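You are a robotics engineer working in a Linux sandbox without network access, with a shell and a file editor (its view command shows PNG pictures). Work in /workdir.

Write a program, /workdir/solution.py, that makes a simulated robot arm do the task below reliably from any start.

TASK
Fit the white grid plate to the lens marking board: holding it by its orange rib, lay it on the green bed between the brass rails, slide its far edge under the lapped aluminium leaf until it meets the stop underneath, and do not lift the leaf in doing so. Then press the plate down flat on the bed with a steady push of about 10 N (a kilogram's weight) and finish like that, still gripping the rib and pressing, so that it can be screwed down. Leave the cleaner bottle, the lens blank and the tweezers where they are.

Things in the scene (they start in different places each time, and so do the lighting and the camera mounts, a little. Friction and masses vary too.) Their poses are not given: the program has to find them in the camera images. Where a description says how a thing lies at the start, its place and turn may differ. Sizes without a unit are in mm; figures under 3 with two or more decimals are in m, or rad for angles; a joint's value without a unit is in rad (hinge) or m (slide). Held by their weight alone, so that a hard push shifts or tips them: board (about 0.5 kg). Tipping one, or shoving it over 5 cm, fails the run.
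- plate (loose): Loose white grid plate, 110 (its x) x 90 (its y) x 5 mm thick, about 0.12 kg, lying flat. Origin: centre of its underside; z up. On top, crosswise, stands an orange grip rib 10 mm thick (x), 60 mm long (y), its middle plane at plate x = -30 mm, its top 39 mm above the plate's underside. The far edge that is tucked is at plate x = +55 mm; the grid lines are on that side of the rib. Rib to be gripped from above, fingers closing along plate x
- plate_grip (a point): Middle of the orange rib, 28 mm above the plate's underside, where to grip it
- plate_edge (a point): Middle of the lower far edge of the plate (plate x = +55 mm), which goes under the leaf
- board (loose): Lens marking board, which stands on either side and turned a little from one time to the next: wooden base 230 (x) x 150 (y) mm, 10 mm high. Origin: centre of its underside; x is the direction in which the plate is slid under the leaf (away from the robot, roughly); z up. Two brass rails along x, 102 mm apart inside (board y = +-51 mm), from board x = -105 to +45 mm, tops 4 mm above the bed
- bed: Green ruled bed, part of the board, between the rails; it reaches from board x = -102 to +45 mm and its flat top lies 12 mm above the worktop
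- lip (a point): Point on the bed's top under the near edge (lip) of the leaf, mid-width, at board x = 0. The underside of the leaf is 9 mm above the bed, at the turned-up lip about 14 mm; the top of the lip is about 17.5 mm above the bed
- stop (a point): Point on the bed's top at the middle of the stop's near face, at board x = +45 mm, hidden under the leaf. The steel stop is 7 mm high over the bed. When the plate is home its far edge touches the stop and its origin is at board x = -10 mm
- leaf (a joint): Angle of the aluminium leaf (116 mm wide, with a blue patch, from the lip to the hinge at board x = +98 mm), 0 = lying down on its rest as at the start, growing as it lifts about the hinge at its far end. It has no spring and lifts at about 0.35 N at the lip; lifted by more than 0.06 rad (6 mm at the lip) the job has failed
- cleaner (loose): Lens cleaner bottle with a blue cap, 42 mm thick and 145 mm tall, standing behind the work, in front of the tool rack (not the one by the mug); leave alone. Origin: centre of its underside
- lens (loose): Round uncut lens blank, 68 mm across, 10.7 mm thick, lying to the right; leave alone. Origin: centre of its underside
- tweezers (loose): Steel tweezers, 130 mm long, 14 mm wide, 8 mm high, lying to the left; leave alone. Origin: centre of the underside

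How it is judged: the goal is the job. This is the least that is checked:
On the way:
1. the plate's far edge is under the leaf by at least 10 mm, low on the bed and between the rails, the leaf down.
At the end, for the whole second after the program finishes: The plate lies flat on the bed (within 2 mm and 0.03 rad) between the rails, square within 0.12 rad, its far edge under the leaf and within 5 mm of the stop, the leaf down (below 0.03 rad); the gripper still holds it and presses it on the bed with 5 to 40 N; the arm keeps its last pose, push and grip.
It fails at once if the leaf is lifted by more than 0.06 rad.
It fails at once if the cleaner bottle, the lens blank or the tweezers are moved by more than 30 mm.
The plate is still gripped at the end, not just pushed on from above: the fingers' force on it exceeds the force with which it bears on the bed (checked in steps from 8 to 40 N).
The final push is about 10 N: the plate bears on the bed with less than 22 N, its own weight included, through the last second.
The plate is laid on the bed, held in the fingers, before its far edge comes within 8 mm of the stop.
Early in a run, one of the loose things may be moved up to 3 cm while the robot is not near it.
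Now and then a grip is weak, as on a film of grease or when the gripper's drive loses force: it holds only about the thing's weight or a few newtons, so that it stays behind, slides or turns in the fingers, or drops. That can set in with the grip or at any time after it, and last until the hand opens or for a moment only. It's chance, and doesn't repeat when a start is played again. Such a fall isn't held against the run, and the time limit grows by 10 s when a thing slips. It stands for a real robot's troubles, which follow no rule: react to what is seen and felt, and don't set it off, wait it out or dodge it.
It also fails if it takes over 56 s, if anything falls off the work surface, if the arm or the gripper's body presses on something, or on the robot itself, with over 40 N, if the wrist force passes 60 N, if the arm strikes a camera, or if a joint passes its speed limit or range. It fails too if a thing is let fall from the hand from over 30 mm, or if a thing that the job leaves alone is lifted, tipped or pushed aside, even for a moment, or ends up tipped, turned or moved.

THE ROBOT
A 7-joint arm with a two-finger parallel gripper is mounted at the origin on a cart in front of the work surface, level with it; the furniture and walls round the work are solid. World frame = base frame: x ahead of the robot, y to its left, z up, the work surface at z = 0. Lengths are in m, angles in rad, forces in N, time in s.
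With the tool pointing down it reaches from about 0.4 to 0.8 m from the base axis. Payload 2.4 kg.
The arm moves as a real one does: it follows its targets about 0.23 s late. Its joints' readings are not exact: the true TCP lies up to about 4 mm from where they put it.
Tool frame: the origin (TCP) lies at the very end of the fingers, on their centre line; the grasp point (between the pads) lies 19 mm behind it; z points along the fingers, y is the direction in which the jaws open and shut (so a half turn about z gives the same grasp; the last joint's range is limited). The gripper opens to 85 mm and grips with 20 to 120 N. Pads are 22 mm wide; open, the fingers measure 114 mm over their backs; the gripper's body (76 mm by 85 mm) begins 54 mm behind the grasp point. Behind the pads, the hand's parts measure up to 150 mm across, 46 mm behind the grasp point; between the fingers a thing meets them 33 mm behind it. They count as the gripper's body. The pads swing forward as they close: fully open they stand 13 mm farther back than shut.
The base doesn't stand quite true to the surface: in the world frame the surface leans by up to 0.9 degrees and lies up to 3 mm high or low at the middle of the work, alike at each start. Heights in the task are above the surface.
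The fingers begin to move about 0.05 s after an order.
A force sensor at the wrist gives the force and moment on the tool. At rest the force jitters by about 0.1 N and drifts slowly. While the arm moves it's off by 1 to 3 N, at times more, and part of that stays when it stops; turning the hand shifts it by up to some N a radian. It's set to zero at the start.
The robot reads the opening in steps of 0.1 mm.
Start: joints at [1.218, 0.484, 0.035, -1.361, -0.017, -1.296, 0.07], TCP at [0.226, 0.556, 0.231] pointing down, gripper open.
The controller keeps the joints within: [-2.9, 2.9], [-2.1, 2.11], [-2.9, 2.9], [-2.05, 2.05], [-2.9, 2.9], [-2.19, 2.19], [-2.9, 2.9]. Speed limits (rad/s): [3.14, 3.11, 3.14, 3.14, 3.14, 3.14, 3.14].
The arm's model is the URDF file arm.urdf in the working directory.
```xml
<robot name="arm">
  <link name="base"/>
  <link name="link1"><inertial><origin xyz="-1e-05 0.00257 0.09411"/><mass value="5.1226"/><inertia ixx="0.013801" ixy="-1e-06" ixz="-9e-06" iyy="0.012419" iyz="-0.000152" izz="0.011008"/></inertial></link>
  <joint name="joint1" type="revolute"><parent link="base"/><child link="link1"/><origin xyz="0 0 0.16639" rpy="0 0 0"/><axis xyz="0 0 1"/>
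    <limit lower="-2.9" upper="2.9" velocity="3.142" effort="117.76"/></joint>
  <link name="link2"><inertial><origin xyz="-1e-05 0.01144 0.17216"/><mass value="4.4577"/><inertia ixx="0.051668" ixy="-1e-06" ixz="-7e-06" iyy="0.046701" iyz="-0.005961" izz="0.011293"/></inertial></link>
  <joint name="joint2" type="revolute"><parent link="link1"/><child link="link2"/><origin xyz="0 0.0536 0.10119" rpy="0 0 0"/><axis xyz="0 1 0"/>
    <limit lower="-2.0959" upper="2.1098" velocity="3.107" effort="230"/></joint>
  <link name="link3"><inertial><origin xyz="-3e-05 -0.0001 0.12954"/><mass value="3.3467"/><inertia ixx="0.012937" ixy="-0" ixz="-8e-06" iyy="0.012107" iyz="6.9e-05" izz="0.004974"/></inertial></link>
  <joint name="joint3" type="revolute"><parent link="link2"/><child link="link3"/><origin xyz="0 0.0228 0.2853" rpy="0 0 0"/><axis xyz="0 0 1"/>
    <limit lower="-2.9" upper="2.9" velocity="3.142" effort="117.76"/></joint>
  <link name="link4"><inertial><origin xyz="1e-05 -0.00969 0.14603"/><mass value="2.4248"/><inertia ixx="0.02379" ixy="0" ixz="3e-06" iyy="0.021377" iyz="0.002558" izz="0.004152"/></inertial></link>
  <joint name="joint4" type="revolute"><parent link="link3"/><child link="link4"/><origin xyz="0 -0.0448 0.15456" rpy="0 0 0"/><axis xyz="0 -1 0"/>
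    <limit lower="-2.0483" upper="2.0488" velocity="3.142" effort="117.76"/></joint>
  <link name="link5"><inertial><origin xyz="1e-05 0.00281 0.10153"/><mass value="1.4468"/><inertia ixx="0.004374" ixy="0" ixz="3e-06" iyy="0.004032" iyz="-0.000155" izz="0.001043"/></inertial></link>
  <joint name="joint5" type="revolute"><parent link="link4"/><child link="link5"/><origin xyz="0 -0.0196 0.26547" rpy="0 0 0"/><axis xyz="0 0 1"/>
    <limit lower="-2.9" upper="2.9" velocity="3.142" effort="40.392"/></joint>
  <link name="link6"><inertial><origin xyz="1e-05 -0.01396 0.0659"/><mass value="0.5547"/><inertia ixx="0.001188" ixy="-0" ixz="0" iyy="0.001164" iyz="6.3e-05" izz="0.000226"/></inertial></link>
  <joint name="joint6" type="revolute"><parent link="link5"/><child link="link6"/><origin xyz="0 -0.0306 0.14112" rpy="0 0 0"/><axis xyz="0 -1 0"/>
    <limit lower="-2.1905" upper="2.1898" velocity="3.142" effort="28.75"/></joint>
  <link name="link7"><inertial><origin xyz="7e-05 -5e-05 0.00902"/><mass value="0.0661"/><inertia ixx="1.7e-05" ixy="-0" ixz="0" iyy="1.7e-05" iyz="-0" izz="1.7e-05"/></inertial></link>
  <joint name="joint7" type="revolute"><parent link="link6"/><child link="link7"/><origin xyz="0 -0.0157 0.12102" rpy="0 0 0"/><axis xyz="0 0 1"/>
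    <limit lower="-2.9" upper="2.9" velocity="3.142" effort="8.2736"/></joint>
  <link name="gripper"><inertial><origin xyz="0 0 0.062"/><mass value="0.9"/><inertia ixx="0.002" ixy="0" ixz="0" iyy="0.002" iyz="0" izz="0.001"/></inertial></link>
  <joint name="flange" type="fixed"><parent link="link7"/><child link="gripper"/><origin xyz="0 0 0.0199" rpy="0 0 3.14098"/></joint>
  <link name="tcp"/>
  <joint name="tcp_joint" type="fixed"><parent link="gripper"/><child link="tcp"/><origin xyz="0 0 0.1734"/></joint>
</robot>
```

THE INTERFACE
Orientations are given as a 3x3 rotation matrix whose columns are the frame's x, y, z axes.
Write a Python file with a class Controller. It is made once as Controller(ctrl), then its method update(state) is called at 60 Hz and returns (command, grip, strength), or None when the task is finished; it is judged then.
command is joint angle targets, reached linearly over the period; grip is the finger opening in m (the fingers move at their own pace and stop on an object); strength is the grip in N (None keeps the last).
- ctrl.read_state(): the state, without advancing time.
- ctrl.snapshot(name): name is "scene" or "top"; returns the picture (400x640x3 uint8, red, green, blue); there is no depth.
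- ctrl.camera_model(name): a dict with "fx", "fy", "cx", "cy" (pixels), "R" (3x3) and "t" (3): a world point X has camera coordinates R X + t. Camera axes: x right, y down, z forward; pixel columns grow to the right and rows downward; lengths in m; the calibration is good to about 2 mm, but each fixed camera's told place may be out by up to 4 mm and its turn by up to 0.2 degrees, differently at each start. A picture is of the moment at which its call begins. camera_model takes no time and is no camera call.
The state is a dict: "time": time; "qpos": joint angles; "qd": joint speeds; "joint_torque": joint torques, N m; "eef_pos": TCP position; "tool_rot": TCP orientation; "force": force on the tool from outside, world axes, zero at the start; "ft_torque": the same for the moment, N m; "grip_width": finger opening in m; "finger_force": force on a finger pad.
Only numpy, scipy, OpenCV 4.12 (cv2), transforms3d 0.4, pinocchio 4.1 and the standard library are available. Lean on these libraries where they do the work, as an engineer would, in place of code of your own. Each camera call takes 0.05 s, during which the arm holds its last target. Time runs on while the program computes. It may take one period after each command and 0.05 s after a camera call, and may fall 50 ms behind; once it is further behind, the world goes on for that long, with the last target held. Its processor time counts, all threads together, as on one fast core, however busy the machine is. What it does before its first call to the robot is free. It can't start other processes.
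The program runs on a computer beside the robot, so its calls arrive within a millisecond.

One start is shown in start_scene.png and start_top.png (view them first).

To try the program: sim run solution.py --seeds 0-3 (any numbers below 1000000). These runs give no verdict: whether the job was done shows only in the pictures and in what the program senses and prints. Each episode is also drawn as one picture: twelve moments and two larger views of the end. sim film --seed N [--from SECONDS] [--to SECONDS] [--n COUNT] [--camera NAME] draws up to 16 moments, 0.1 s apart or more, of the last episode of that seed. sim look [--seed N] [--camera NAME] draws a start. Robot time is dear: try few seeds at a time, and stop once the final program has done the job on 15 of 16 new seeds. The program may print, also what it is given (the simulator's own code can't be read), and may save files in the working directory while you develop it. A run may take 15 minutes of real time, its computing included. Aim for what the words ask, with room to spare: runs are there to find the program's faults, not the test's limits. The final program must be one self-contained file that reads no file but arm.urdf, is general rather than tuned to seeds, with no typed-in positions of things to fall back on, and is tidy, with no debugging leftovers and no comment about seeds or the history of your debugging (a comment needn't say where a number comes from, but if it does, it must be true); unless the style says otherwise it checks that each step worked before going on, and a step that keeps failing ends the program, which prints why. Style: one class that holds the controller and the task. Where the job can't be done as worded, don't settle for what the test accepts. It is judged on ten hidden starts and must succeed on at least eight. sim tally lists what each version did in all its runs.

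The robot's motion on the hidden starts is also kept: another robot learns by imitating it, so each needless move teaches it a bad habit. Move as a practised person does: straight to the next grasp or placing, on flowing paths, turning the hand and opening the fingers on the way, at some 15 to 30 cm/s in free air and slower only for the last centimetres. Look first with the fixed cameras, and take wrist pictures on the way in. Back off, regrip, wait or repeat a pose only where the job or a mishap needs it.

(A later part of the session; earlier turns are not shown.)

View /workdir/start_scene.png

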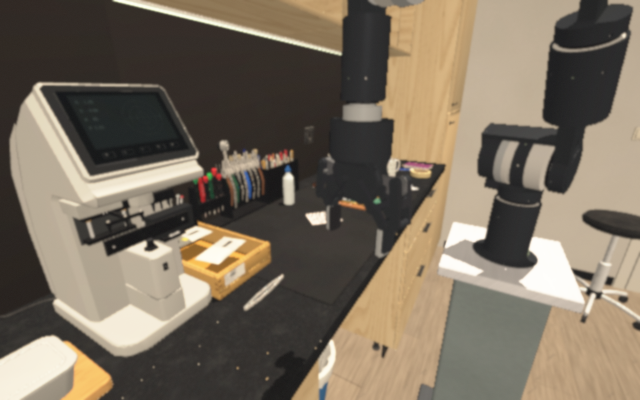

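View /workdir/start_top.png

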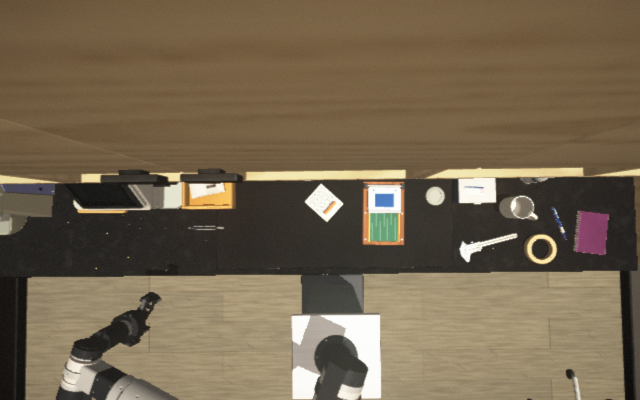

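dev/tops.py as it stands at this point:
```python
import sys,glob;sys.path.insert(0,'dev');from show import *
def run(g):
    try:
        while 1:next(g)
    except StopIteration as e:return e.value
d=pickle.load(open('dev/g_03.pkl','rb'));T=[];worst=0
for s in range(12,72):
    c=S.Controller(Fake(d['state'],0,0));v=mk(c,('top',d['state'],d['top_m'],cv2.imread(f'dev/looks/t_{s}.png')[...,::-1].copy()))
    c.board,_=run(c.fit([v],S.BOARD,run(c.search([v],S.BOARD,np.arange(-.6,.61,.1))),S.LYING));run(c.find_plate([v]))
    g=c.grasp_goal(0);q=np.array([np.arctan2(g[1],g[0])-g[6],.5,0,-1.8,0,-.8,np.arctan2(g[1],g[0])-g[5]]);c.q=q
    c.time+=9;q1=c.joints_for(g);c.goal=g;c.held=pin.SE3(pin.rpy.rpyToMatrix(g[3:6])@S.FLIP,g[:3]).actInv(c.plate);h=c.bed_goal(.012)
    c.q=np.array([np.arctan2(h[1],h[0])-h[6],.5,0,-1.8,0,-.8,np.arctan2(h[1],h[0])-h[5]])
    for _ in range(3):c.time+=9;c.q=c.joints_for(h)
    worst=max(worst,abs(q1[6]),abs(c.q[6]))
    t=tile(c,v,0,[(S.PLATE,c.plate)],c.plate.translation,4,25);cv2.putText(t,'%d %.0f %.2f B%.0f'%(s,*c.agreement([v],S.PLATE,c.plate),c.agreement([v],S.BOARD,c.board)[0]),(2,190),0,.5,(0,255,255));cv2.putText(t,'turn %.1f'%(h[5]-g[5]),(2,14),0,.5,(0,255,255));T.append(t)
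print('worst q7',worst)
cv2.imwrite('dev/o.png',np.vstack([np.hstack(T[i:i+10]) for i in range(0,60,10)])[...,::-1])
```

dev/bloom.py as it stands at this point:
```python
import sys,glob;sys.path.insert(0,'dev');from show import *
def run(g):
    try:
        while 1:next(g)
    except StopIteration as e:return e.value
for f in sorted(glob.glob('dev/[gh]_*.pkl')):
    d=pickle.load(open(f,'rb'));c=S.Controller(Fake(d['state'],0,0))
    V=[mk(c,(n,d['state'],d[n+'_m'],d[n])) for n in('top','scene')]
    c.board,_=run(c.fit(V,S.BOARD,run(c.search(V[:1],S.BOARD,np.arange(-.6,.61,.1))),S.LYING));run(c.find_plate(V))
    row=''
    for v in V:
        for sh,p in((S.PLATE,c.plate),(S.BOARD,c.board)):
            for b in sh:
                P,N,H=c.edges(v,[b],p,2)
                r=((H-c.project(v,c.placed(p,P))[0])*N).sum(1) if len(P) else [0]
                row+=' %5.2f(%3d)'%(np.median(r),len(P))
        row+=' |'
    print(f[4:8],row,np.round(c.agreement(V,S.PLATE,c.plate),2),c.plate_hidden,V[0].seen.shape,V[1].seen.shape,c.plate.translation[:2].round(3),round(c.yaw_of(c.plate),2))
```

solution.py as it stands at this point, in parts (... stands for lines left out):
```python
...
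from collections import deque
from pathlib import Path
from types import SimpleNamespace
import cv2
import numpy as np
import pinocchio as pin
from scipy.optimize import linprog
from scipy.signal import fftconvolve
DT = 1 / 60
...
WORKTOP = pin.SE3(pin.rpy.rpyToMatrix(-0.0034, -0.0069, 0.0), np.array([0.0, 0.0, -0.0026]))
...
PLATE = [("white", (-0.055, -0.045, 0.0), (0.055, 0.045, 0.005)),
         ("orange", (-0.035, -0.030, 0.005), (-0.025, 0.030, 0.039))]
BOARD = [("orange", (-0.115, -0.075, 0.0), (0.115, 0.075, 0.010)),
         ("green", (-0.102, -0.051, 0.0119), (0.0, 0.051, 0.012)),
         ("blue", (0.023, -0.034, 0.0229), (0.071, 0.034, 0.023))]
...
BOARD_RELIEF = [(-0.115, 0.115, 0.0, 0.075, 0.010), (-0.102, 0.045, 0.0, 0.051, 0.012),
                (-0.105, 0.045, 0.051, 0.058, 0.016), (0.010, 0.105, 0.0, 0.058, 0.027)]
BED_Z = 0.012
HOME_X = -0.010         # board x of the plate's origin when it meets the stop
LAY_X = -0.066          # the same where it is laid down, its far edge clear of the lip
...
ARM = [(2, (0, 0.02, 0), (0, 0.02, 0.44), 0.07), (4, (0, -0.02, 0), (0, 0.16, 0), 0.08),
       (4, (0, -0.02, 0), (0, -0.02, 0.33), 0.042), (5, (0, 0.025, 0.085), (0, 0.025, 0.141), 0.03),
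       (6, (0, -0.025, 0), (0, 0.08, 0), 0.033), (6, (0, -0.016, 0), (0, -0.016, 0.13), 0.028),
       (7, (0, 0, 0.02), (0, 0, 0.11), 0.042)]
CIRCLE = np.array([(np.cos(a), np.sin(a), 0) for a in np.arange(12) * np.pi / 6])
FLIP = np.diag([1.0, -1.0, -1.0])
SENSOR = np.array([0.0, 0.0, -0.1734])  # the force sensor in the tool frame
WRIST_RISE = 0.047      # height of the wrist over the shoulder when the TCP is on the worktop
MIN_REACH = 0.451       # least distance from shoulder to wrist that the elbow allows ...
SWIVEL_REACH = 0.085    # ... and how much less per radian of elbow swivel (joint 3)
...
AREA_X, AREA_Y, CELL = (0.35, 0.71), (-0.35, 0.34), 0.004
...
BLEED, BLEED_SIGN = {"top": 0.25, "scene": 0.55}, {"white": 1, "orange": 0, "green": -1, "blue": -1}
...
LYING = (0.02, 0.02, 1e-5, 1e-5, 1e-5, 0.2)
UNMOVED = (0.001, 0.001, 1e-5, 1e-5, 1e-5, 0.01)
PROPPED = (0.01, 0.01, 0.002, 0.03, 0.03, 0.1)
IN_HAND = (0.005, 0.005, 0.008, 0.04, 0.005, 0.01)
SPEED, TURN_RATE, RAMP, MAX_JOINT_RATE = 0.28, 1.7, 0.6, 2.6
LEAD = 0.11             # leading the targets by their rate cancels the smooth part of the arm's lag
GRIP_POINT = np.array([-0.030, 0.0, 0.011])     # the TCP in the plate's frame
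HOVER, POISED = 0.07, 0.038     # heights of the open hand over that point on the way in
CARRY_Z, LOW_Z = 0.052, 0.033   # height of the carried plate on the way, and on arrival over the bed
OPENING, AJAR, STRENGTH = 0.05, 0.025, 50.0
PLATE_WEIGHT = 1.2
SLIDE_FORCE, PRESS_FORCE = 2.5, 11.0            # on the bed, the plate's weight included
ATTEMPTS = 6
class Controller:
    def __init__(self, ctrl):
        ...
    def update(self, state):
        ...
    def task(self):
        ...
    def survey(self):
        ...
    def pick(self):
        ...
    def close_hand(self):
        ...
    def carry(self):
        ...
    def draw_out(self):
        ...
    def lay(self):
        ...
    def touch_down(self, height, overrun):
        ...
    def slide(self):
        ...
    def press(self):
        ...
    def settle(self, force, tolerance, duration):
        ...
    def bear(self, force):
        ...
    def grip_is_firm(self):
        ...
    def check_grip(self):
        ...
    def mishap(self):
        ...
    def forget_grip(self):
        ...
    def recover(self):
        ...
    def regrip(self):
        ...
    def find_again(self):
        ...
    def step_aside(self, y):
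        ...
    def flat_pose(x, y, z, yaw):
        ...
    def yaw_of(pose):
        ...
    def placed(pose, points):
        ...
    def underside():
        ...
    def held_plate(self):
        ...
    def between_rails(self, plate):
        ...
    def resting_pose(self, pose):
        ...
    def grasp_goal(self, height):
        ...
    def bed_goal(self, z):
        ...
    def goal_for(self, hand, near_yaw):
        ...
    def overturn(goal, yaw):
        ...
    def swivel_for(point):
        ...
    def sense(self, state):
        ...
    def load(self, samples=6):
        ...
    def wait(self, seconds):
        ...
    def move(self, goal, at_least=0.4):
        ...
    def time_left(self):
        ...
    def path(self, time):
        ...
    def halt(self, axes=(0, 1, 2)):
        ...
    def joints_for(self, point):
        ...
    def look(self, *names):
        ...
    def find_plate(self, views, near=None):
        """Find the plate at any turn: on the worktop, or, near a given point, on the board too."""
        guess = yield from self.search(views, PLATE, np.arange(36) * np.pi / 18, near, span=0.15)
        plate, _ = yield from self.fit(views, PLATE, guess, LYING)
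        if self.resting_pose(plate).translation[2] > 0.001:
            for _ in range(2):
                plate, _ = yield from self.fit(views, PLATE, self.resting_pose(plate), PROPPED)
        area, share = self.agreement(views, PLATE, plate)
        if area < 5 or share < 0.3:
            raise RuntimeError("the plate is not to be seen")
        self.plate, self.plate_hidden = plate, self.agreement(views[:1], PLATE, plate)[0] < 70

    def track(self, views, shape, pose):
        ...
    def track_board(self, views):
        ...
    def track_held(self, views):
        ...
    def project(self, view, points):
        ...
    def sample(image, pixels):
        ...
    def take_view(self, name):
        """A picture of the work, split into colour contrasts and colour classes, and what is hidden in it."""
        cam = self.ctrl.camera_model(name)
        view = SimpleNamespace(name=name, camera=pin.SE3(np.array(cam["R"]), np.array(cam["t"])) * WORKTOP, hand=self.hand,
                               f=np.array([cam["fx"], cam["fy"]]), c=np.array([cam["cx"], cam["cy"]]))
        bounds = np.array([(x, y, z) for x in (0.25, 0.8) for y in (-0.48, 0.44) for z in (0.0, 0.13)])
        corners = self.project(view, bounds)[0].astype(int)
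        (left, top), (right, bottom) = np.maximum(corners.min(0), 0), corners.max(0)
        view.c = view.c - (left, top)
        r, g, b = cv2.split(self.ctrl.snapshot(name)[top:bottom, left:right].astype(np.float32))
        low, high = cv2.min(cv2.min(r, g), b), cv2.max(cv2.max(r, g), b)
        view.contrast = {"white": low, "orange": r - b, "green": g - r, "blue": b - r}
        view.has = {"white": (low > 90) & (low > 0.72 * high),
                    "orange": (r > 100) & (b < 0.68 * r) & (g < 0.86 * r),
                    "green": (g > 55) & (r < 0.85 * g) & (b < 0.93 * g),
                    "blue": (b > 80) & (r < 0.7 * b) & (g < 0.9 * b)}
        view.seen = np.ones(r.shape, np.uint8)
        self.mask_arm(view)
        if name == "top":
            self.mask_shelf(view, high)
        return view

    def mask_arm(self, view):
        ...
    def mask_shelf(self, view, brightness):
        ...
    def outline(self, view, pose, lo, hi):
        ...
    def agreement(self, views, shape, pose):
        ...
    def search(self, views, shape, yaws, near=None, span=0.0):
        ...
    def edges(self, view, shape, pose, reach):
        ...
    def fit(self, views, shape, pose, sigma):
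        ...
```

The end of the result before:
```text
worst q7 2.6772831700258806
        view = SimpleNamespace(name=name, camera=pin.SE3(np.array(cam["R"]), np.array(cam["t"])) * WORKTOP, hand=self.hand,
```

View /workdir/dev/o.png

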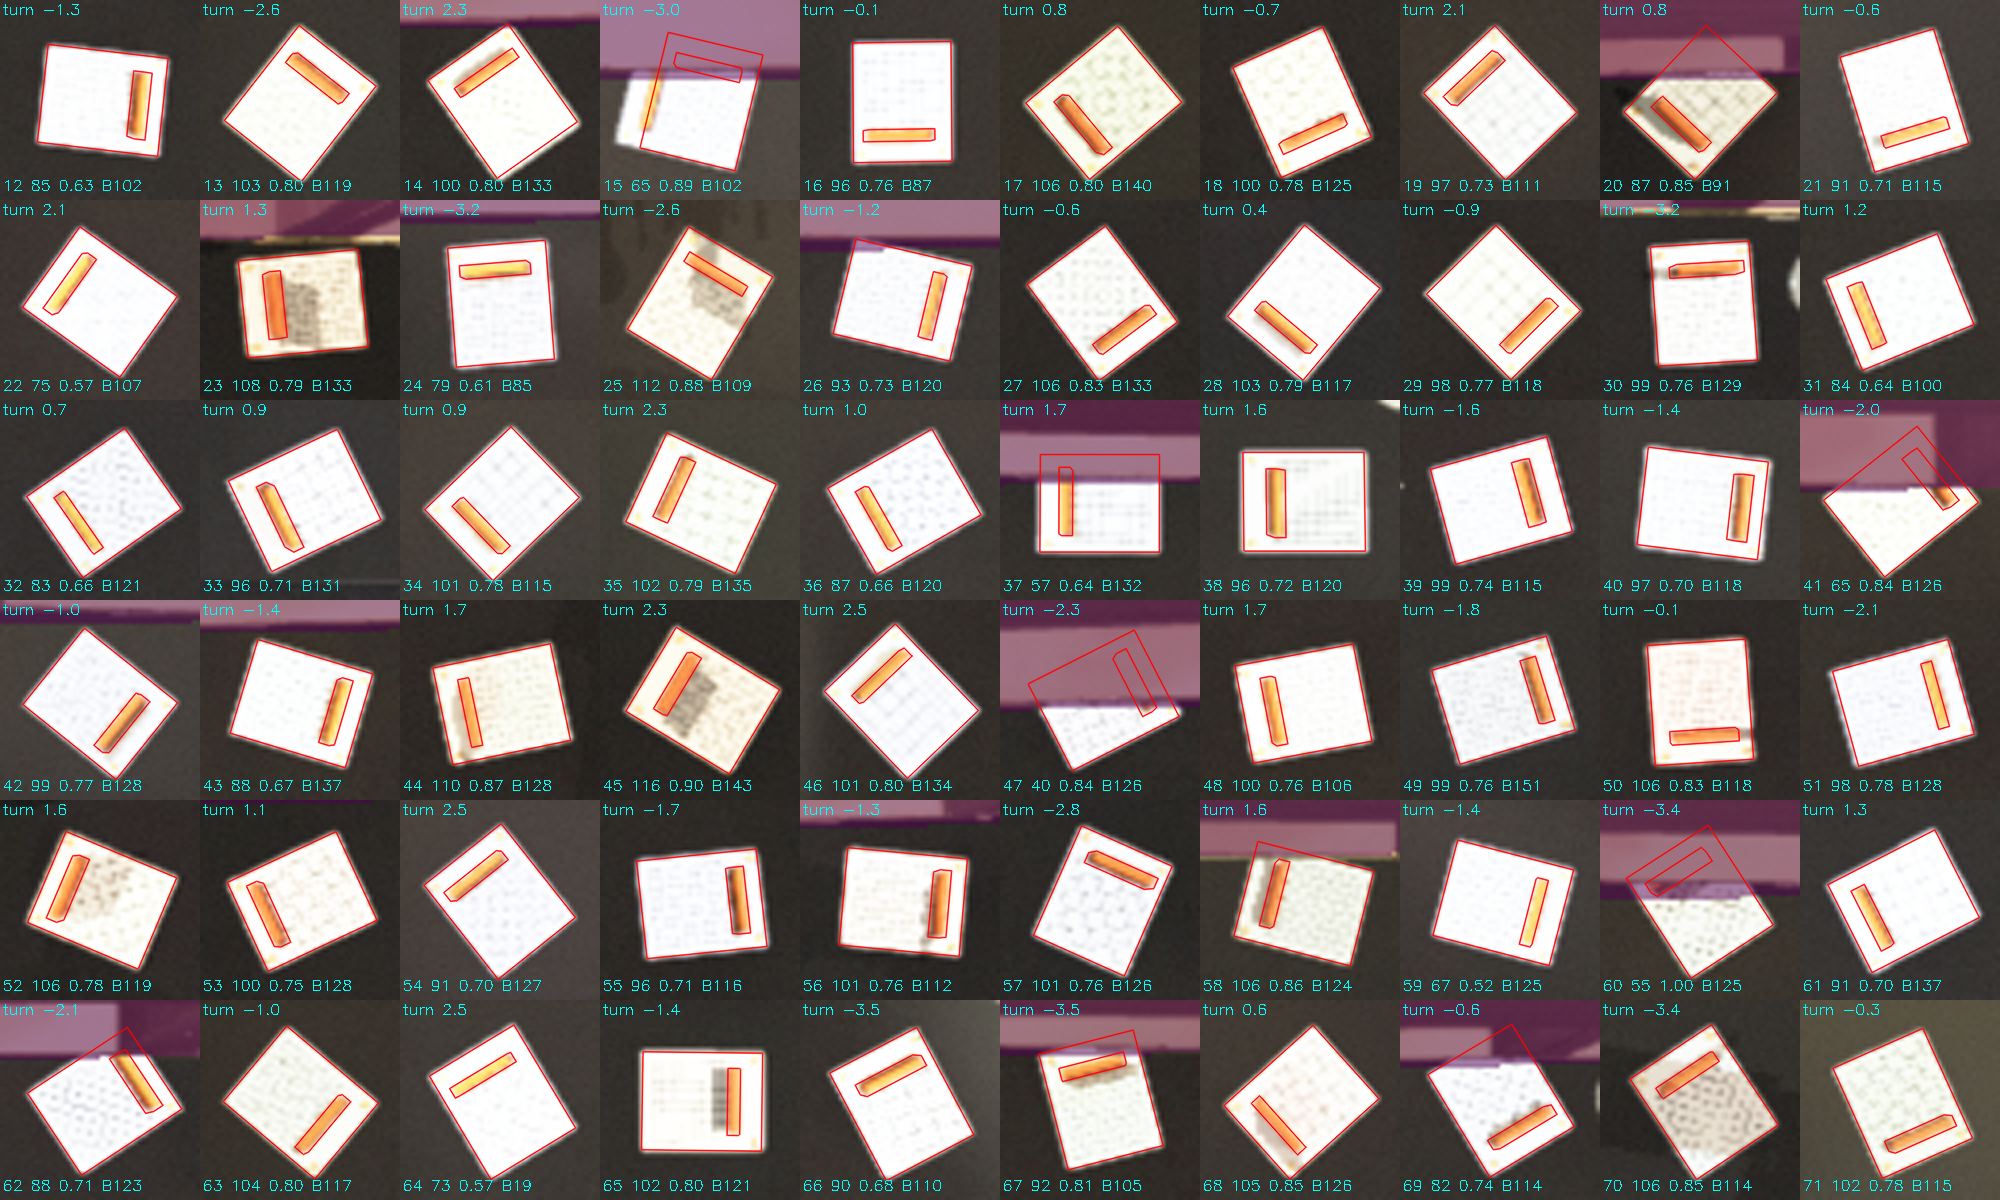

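```bash
cd /workdir; grep -n '"orange": (r' solution.py; python - <<'E'
import cv2,numpy as np
T=[]
for s in (15,64,59,22):
    a=cv2.imread(f'dev/looks/t_{s}.png')[170:270,240:430];b,g,r=cv2.split(a.astype(float))
    w=(r>200)&(b<.8*r)&(g<=r);print(s,'g/r',np.percentile((g/r)[w],[10,50,90]).round(2),'b/r',np.percentile((b/r)[w],[10,50,90]).round(2))
    low,high=a.min(-1),a.max(-1).astype(float)
    m=np.zeros_like(a);m[(low>90)&(low>.72*high)]=255;m[(g>55)&(r<.85*g)&(b<.93*g)]=(0,200,0);m[(b>80)&(r<.7*b)&(g<.9*b)]=(255,0,0)
    n=m.copy();m[(r>100)&(b<.68*r)&(g<.86*r)]=(0,120,255);n[(r>100)&(b<.72*r)&(g<.97*r)]=(0,120,255)
    T.append(cv2.resize(np.hstack([a,m,n]),None,fx=3.4,fy=3.4,interpolation=0))
cv2.imwrite('dev/o1.png',np.vstack(T))
E
```

View /workdir/dev/o1.png

```text
615:                    "orange": (r > 100) & (b < 0.68 * r) & (g < 0.86 * r),
15 g/r [0.74 0.82 0.94] b/r [0.49 0.54 0.73]
64 g/r [0.77 0.9  0.95] b/r [0.48 0.6  0.76]
59 g/r [0.75 0.91 0.95] b/r [0.47 0.69 0.79]
22 g/r [0.72 0.83 0.96] b/r [0.45 0.54 0.79]
```

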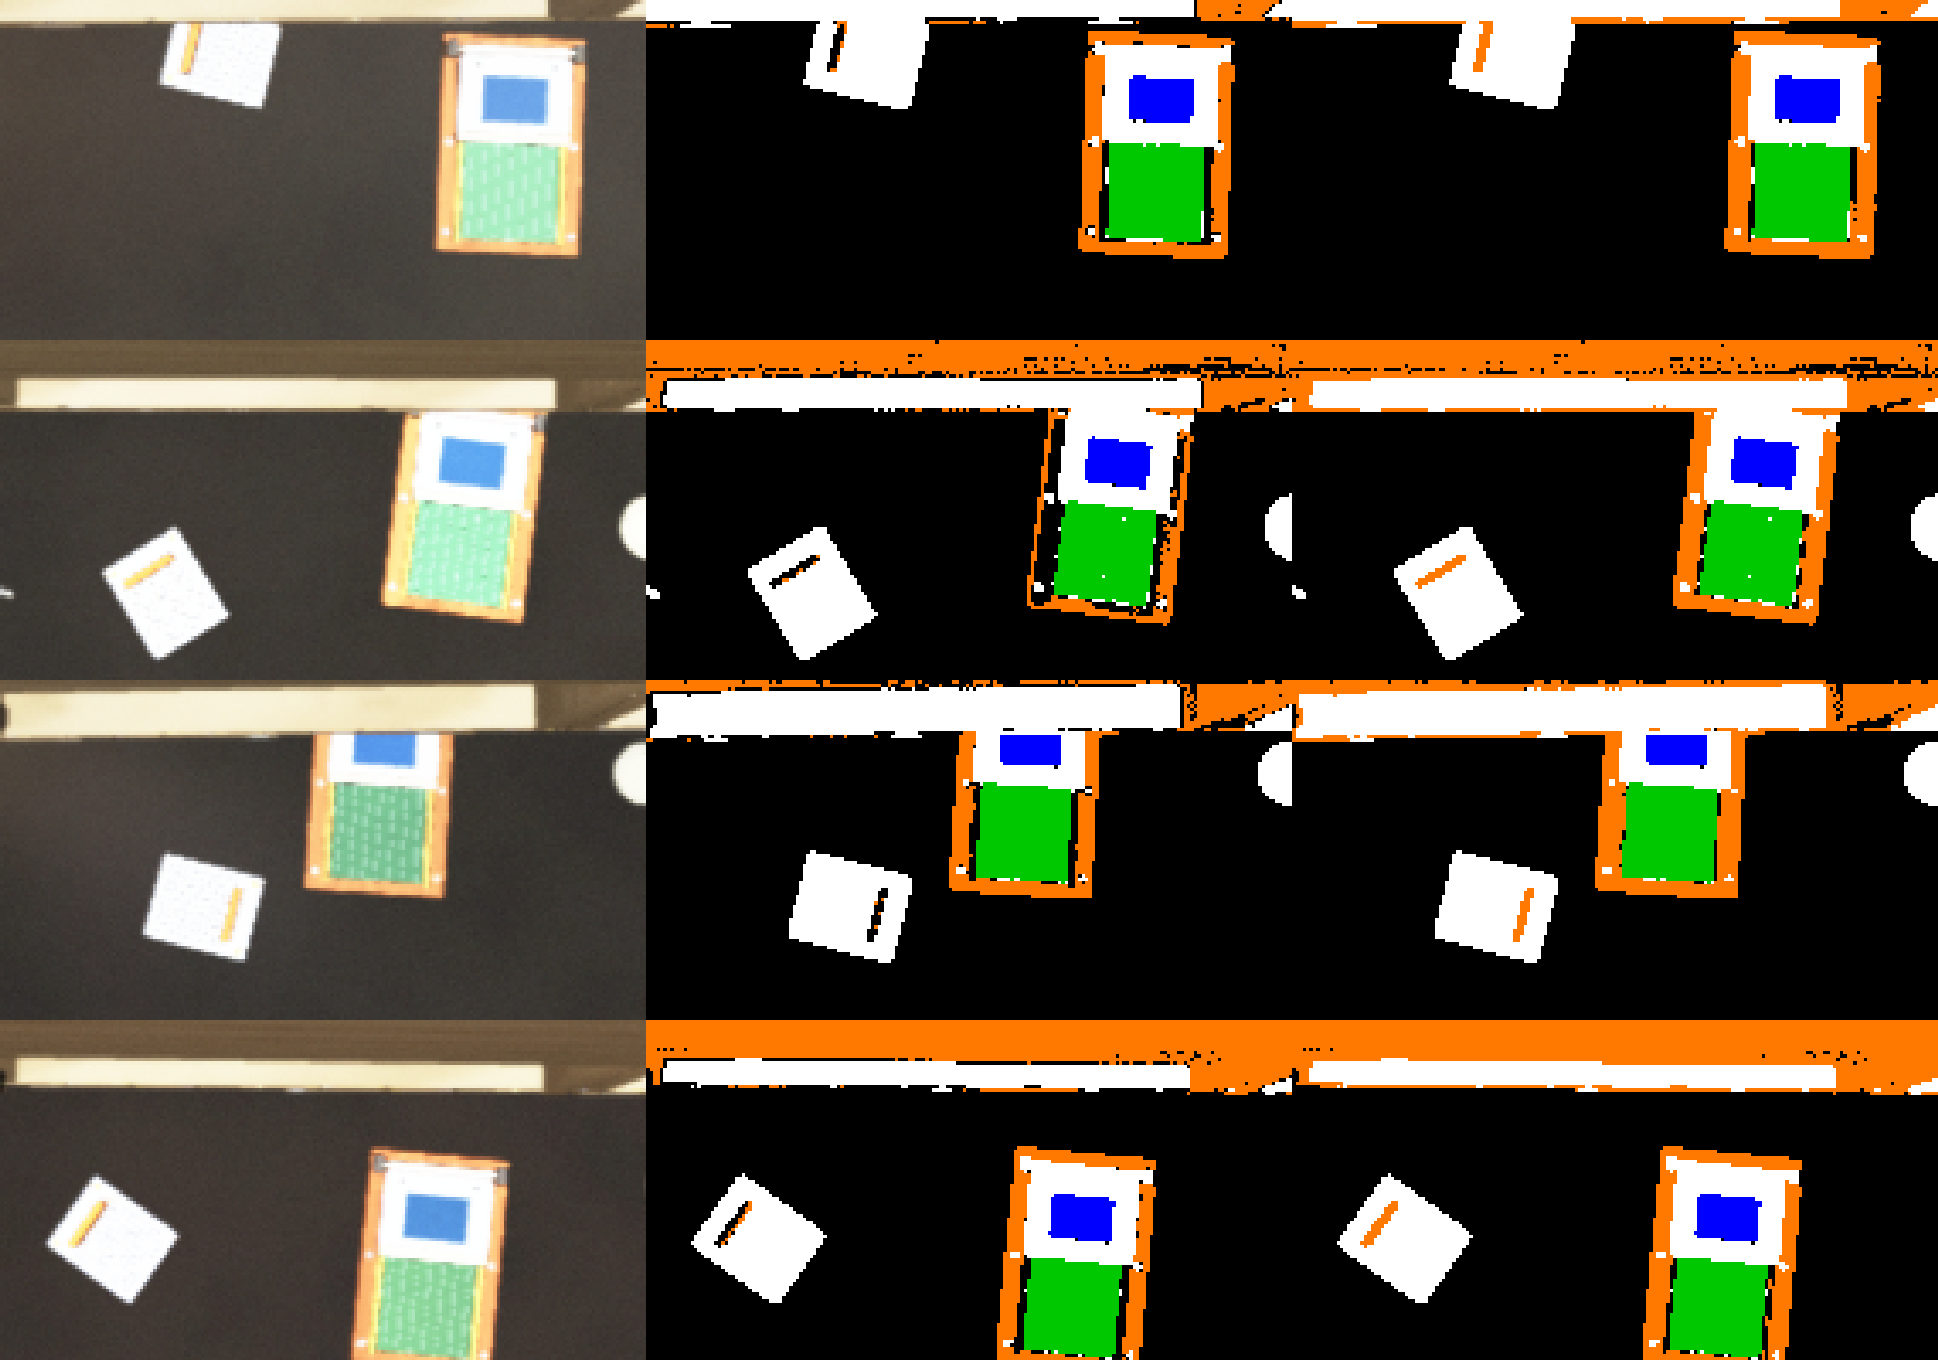

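```bash
cd /workdir; python - <<'E'
s=open('solution.py').read()
def rep(a,b):
    global s
    assert s.count(a)==1,(s.count(a),a);s=s.replace(a,b)
rep("(b < 0.68 * r) & (g < 0.86 * r)","(b < 0.73 * r) & (g < 0.97 * r)")
rep("""        self.plate, self.plate_hidden = plate, self.agreement(views[:1], PLATE, plate)[0] < 70
""","""        area, share = self.agreement(views[:1], PLATE, plate)
        self.plate, self.plate_hidden = plate, area <= 105 * max(share, 0.7)
""")
rep(""" * WORKTOP, hand=self.hand,
                               f=""",""" * WORKTOP,
                               hand=self.hand, f=""")
rep("""f=np.array([cam["fx"], cam["fy"]]), c=np.array([cam["cx"], cam["cy"]]))""","""f=np.array([cam["fx"], cam["fy"]]),
                               c=np.array([cam["cx"], cam["cy"]]))""")
open('solution.py','w').write(s)
E
awk 'length>120' solution.py; python dev/tops.py; python dev/bloom.py | cut -c1-5,120-
```

View /workdir/dev/o.png

```text
worst q7 2.6772831700258806
g_00  [165.06   0.88] False (168, 283) (163, 275) [ 0.518 -0.018] -2.78
g_01  [205.73   0.89] False (173, 283) (162, 270) [0.447 0.113] -0.35
g_02  [173.2    0.76] False (171, 279) (165, 275) [0.419 0.157] -0.81
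g_03  [141.38   0.81] False (168, 278) (165, 272) [0.516 0.133] 1.29
g_04  [184.86   0.78] False (177, 286) (164, 268) [ 0.518 -0.184] 2.49
g_05  [195.92   0.79] False (169, 278) (158, 267) [0.481 0.296] 1.99
g_06  [154.51   0.8 ] False (170, 278) (163, 265) [ 0.57  -0.259] 1.96
g_07  [174.24   0.74] False (172, 283) (160, 273) [0.475 0.171] -1.67
g_08  [107.74   0.73] False (172, 281) (161, 269) [ 0.522 -0.211] 0.52
g_09  [143.65   0.74] True (167, 279) (155, 267) [0.658 0.052] -0.51
g_10  [113.87   0.83] False (172, 278) (157, 270) [ 0.474 -0.258] 0.95
g_11  [186.14   0.89] False (171, 286) (161, 267) [0.509 0.2  ] -2.75
h_20  [178.37   0.88] True (170, 278) (160, 273) [ 0.612 -0.193] -0.78
h_23  [173.72   0.76] False (170, 277) (166, 277) [ 0.601 -0.29 ] -1.45
h_30  [90.51  0.6 ] False (169, 279) (165, 270) [ 0.585 -0.294] -3.07
h_37  [132.95   0.72] True (169, 279) (170, 275) [0.626 0.094] -1.56
h_41  [98.12  0.85] True (167, 283) (167, 276) [ 0.646 -0.224] 2.25
h_47  [53.88  0.85] True (176, 286) (168, 271) [ 0.669 -0.081] 2.01
h_58  [128.96   0.83] False (167, 278) (164, 268) [ 0.601 -0.175] -1.81
h_60  [126.98   0.87] True (171, 284) (162, 268) [0.636 0.221] -2.55
h_70  [166.93   0.86] False (169, 279) (159, 270) [ 0.467 -0.1  ] -2.54
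```

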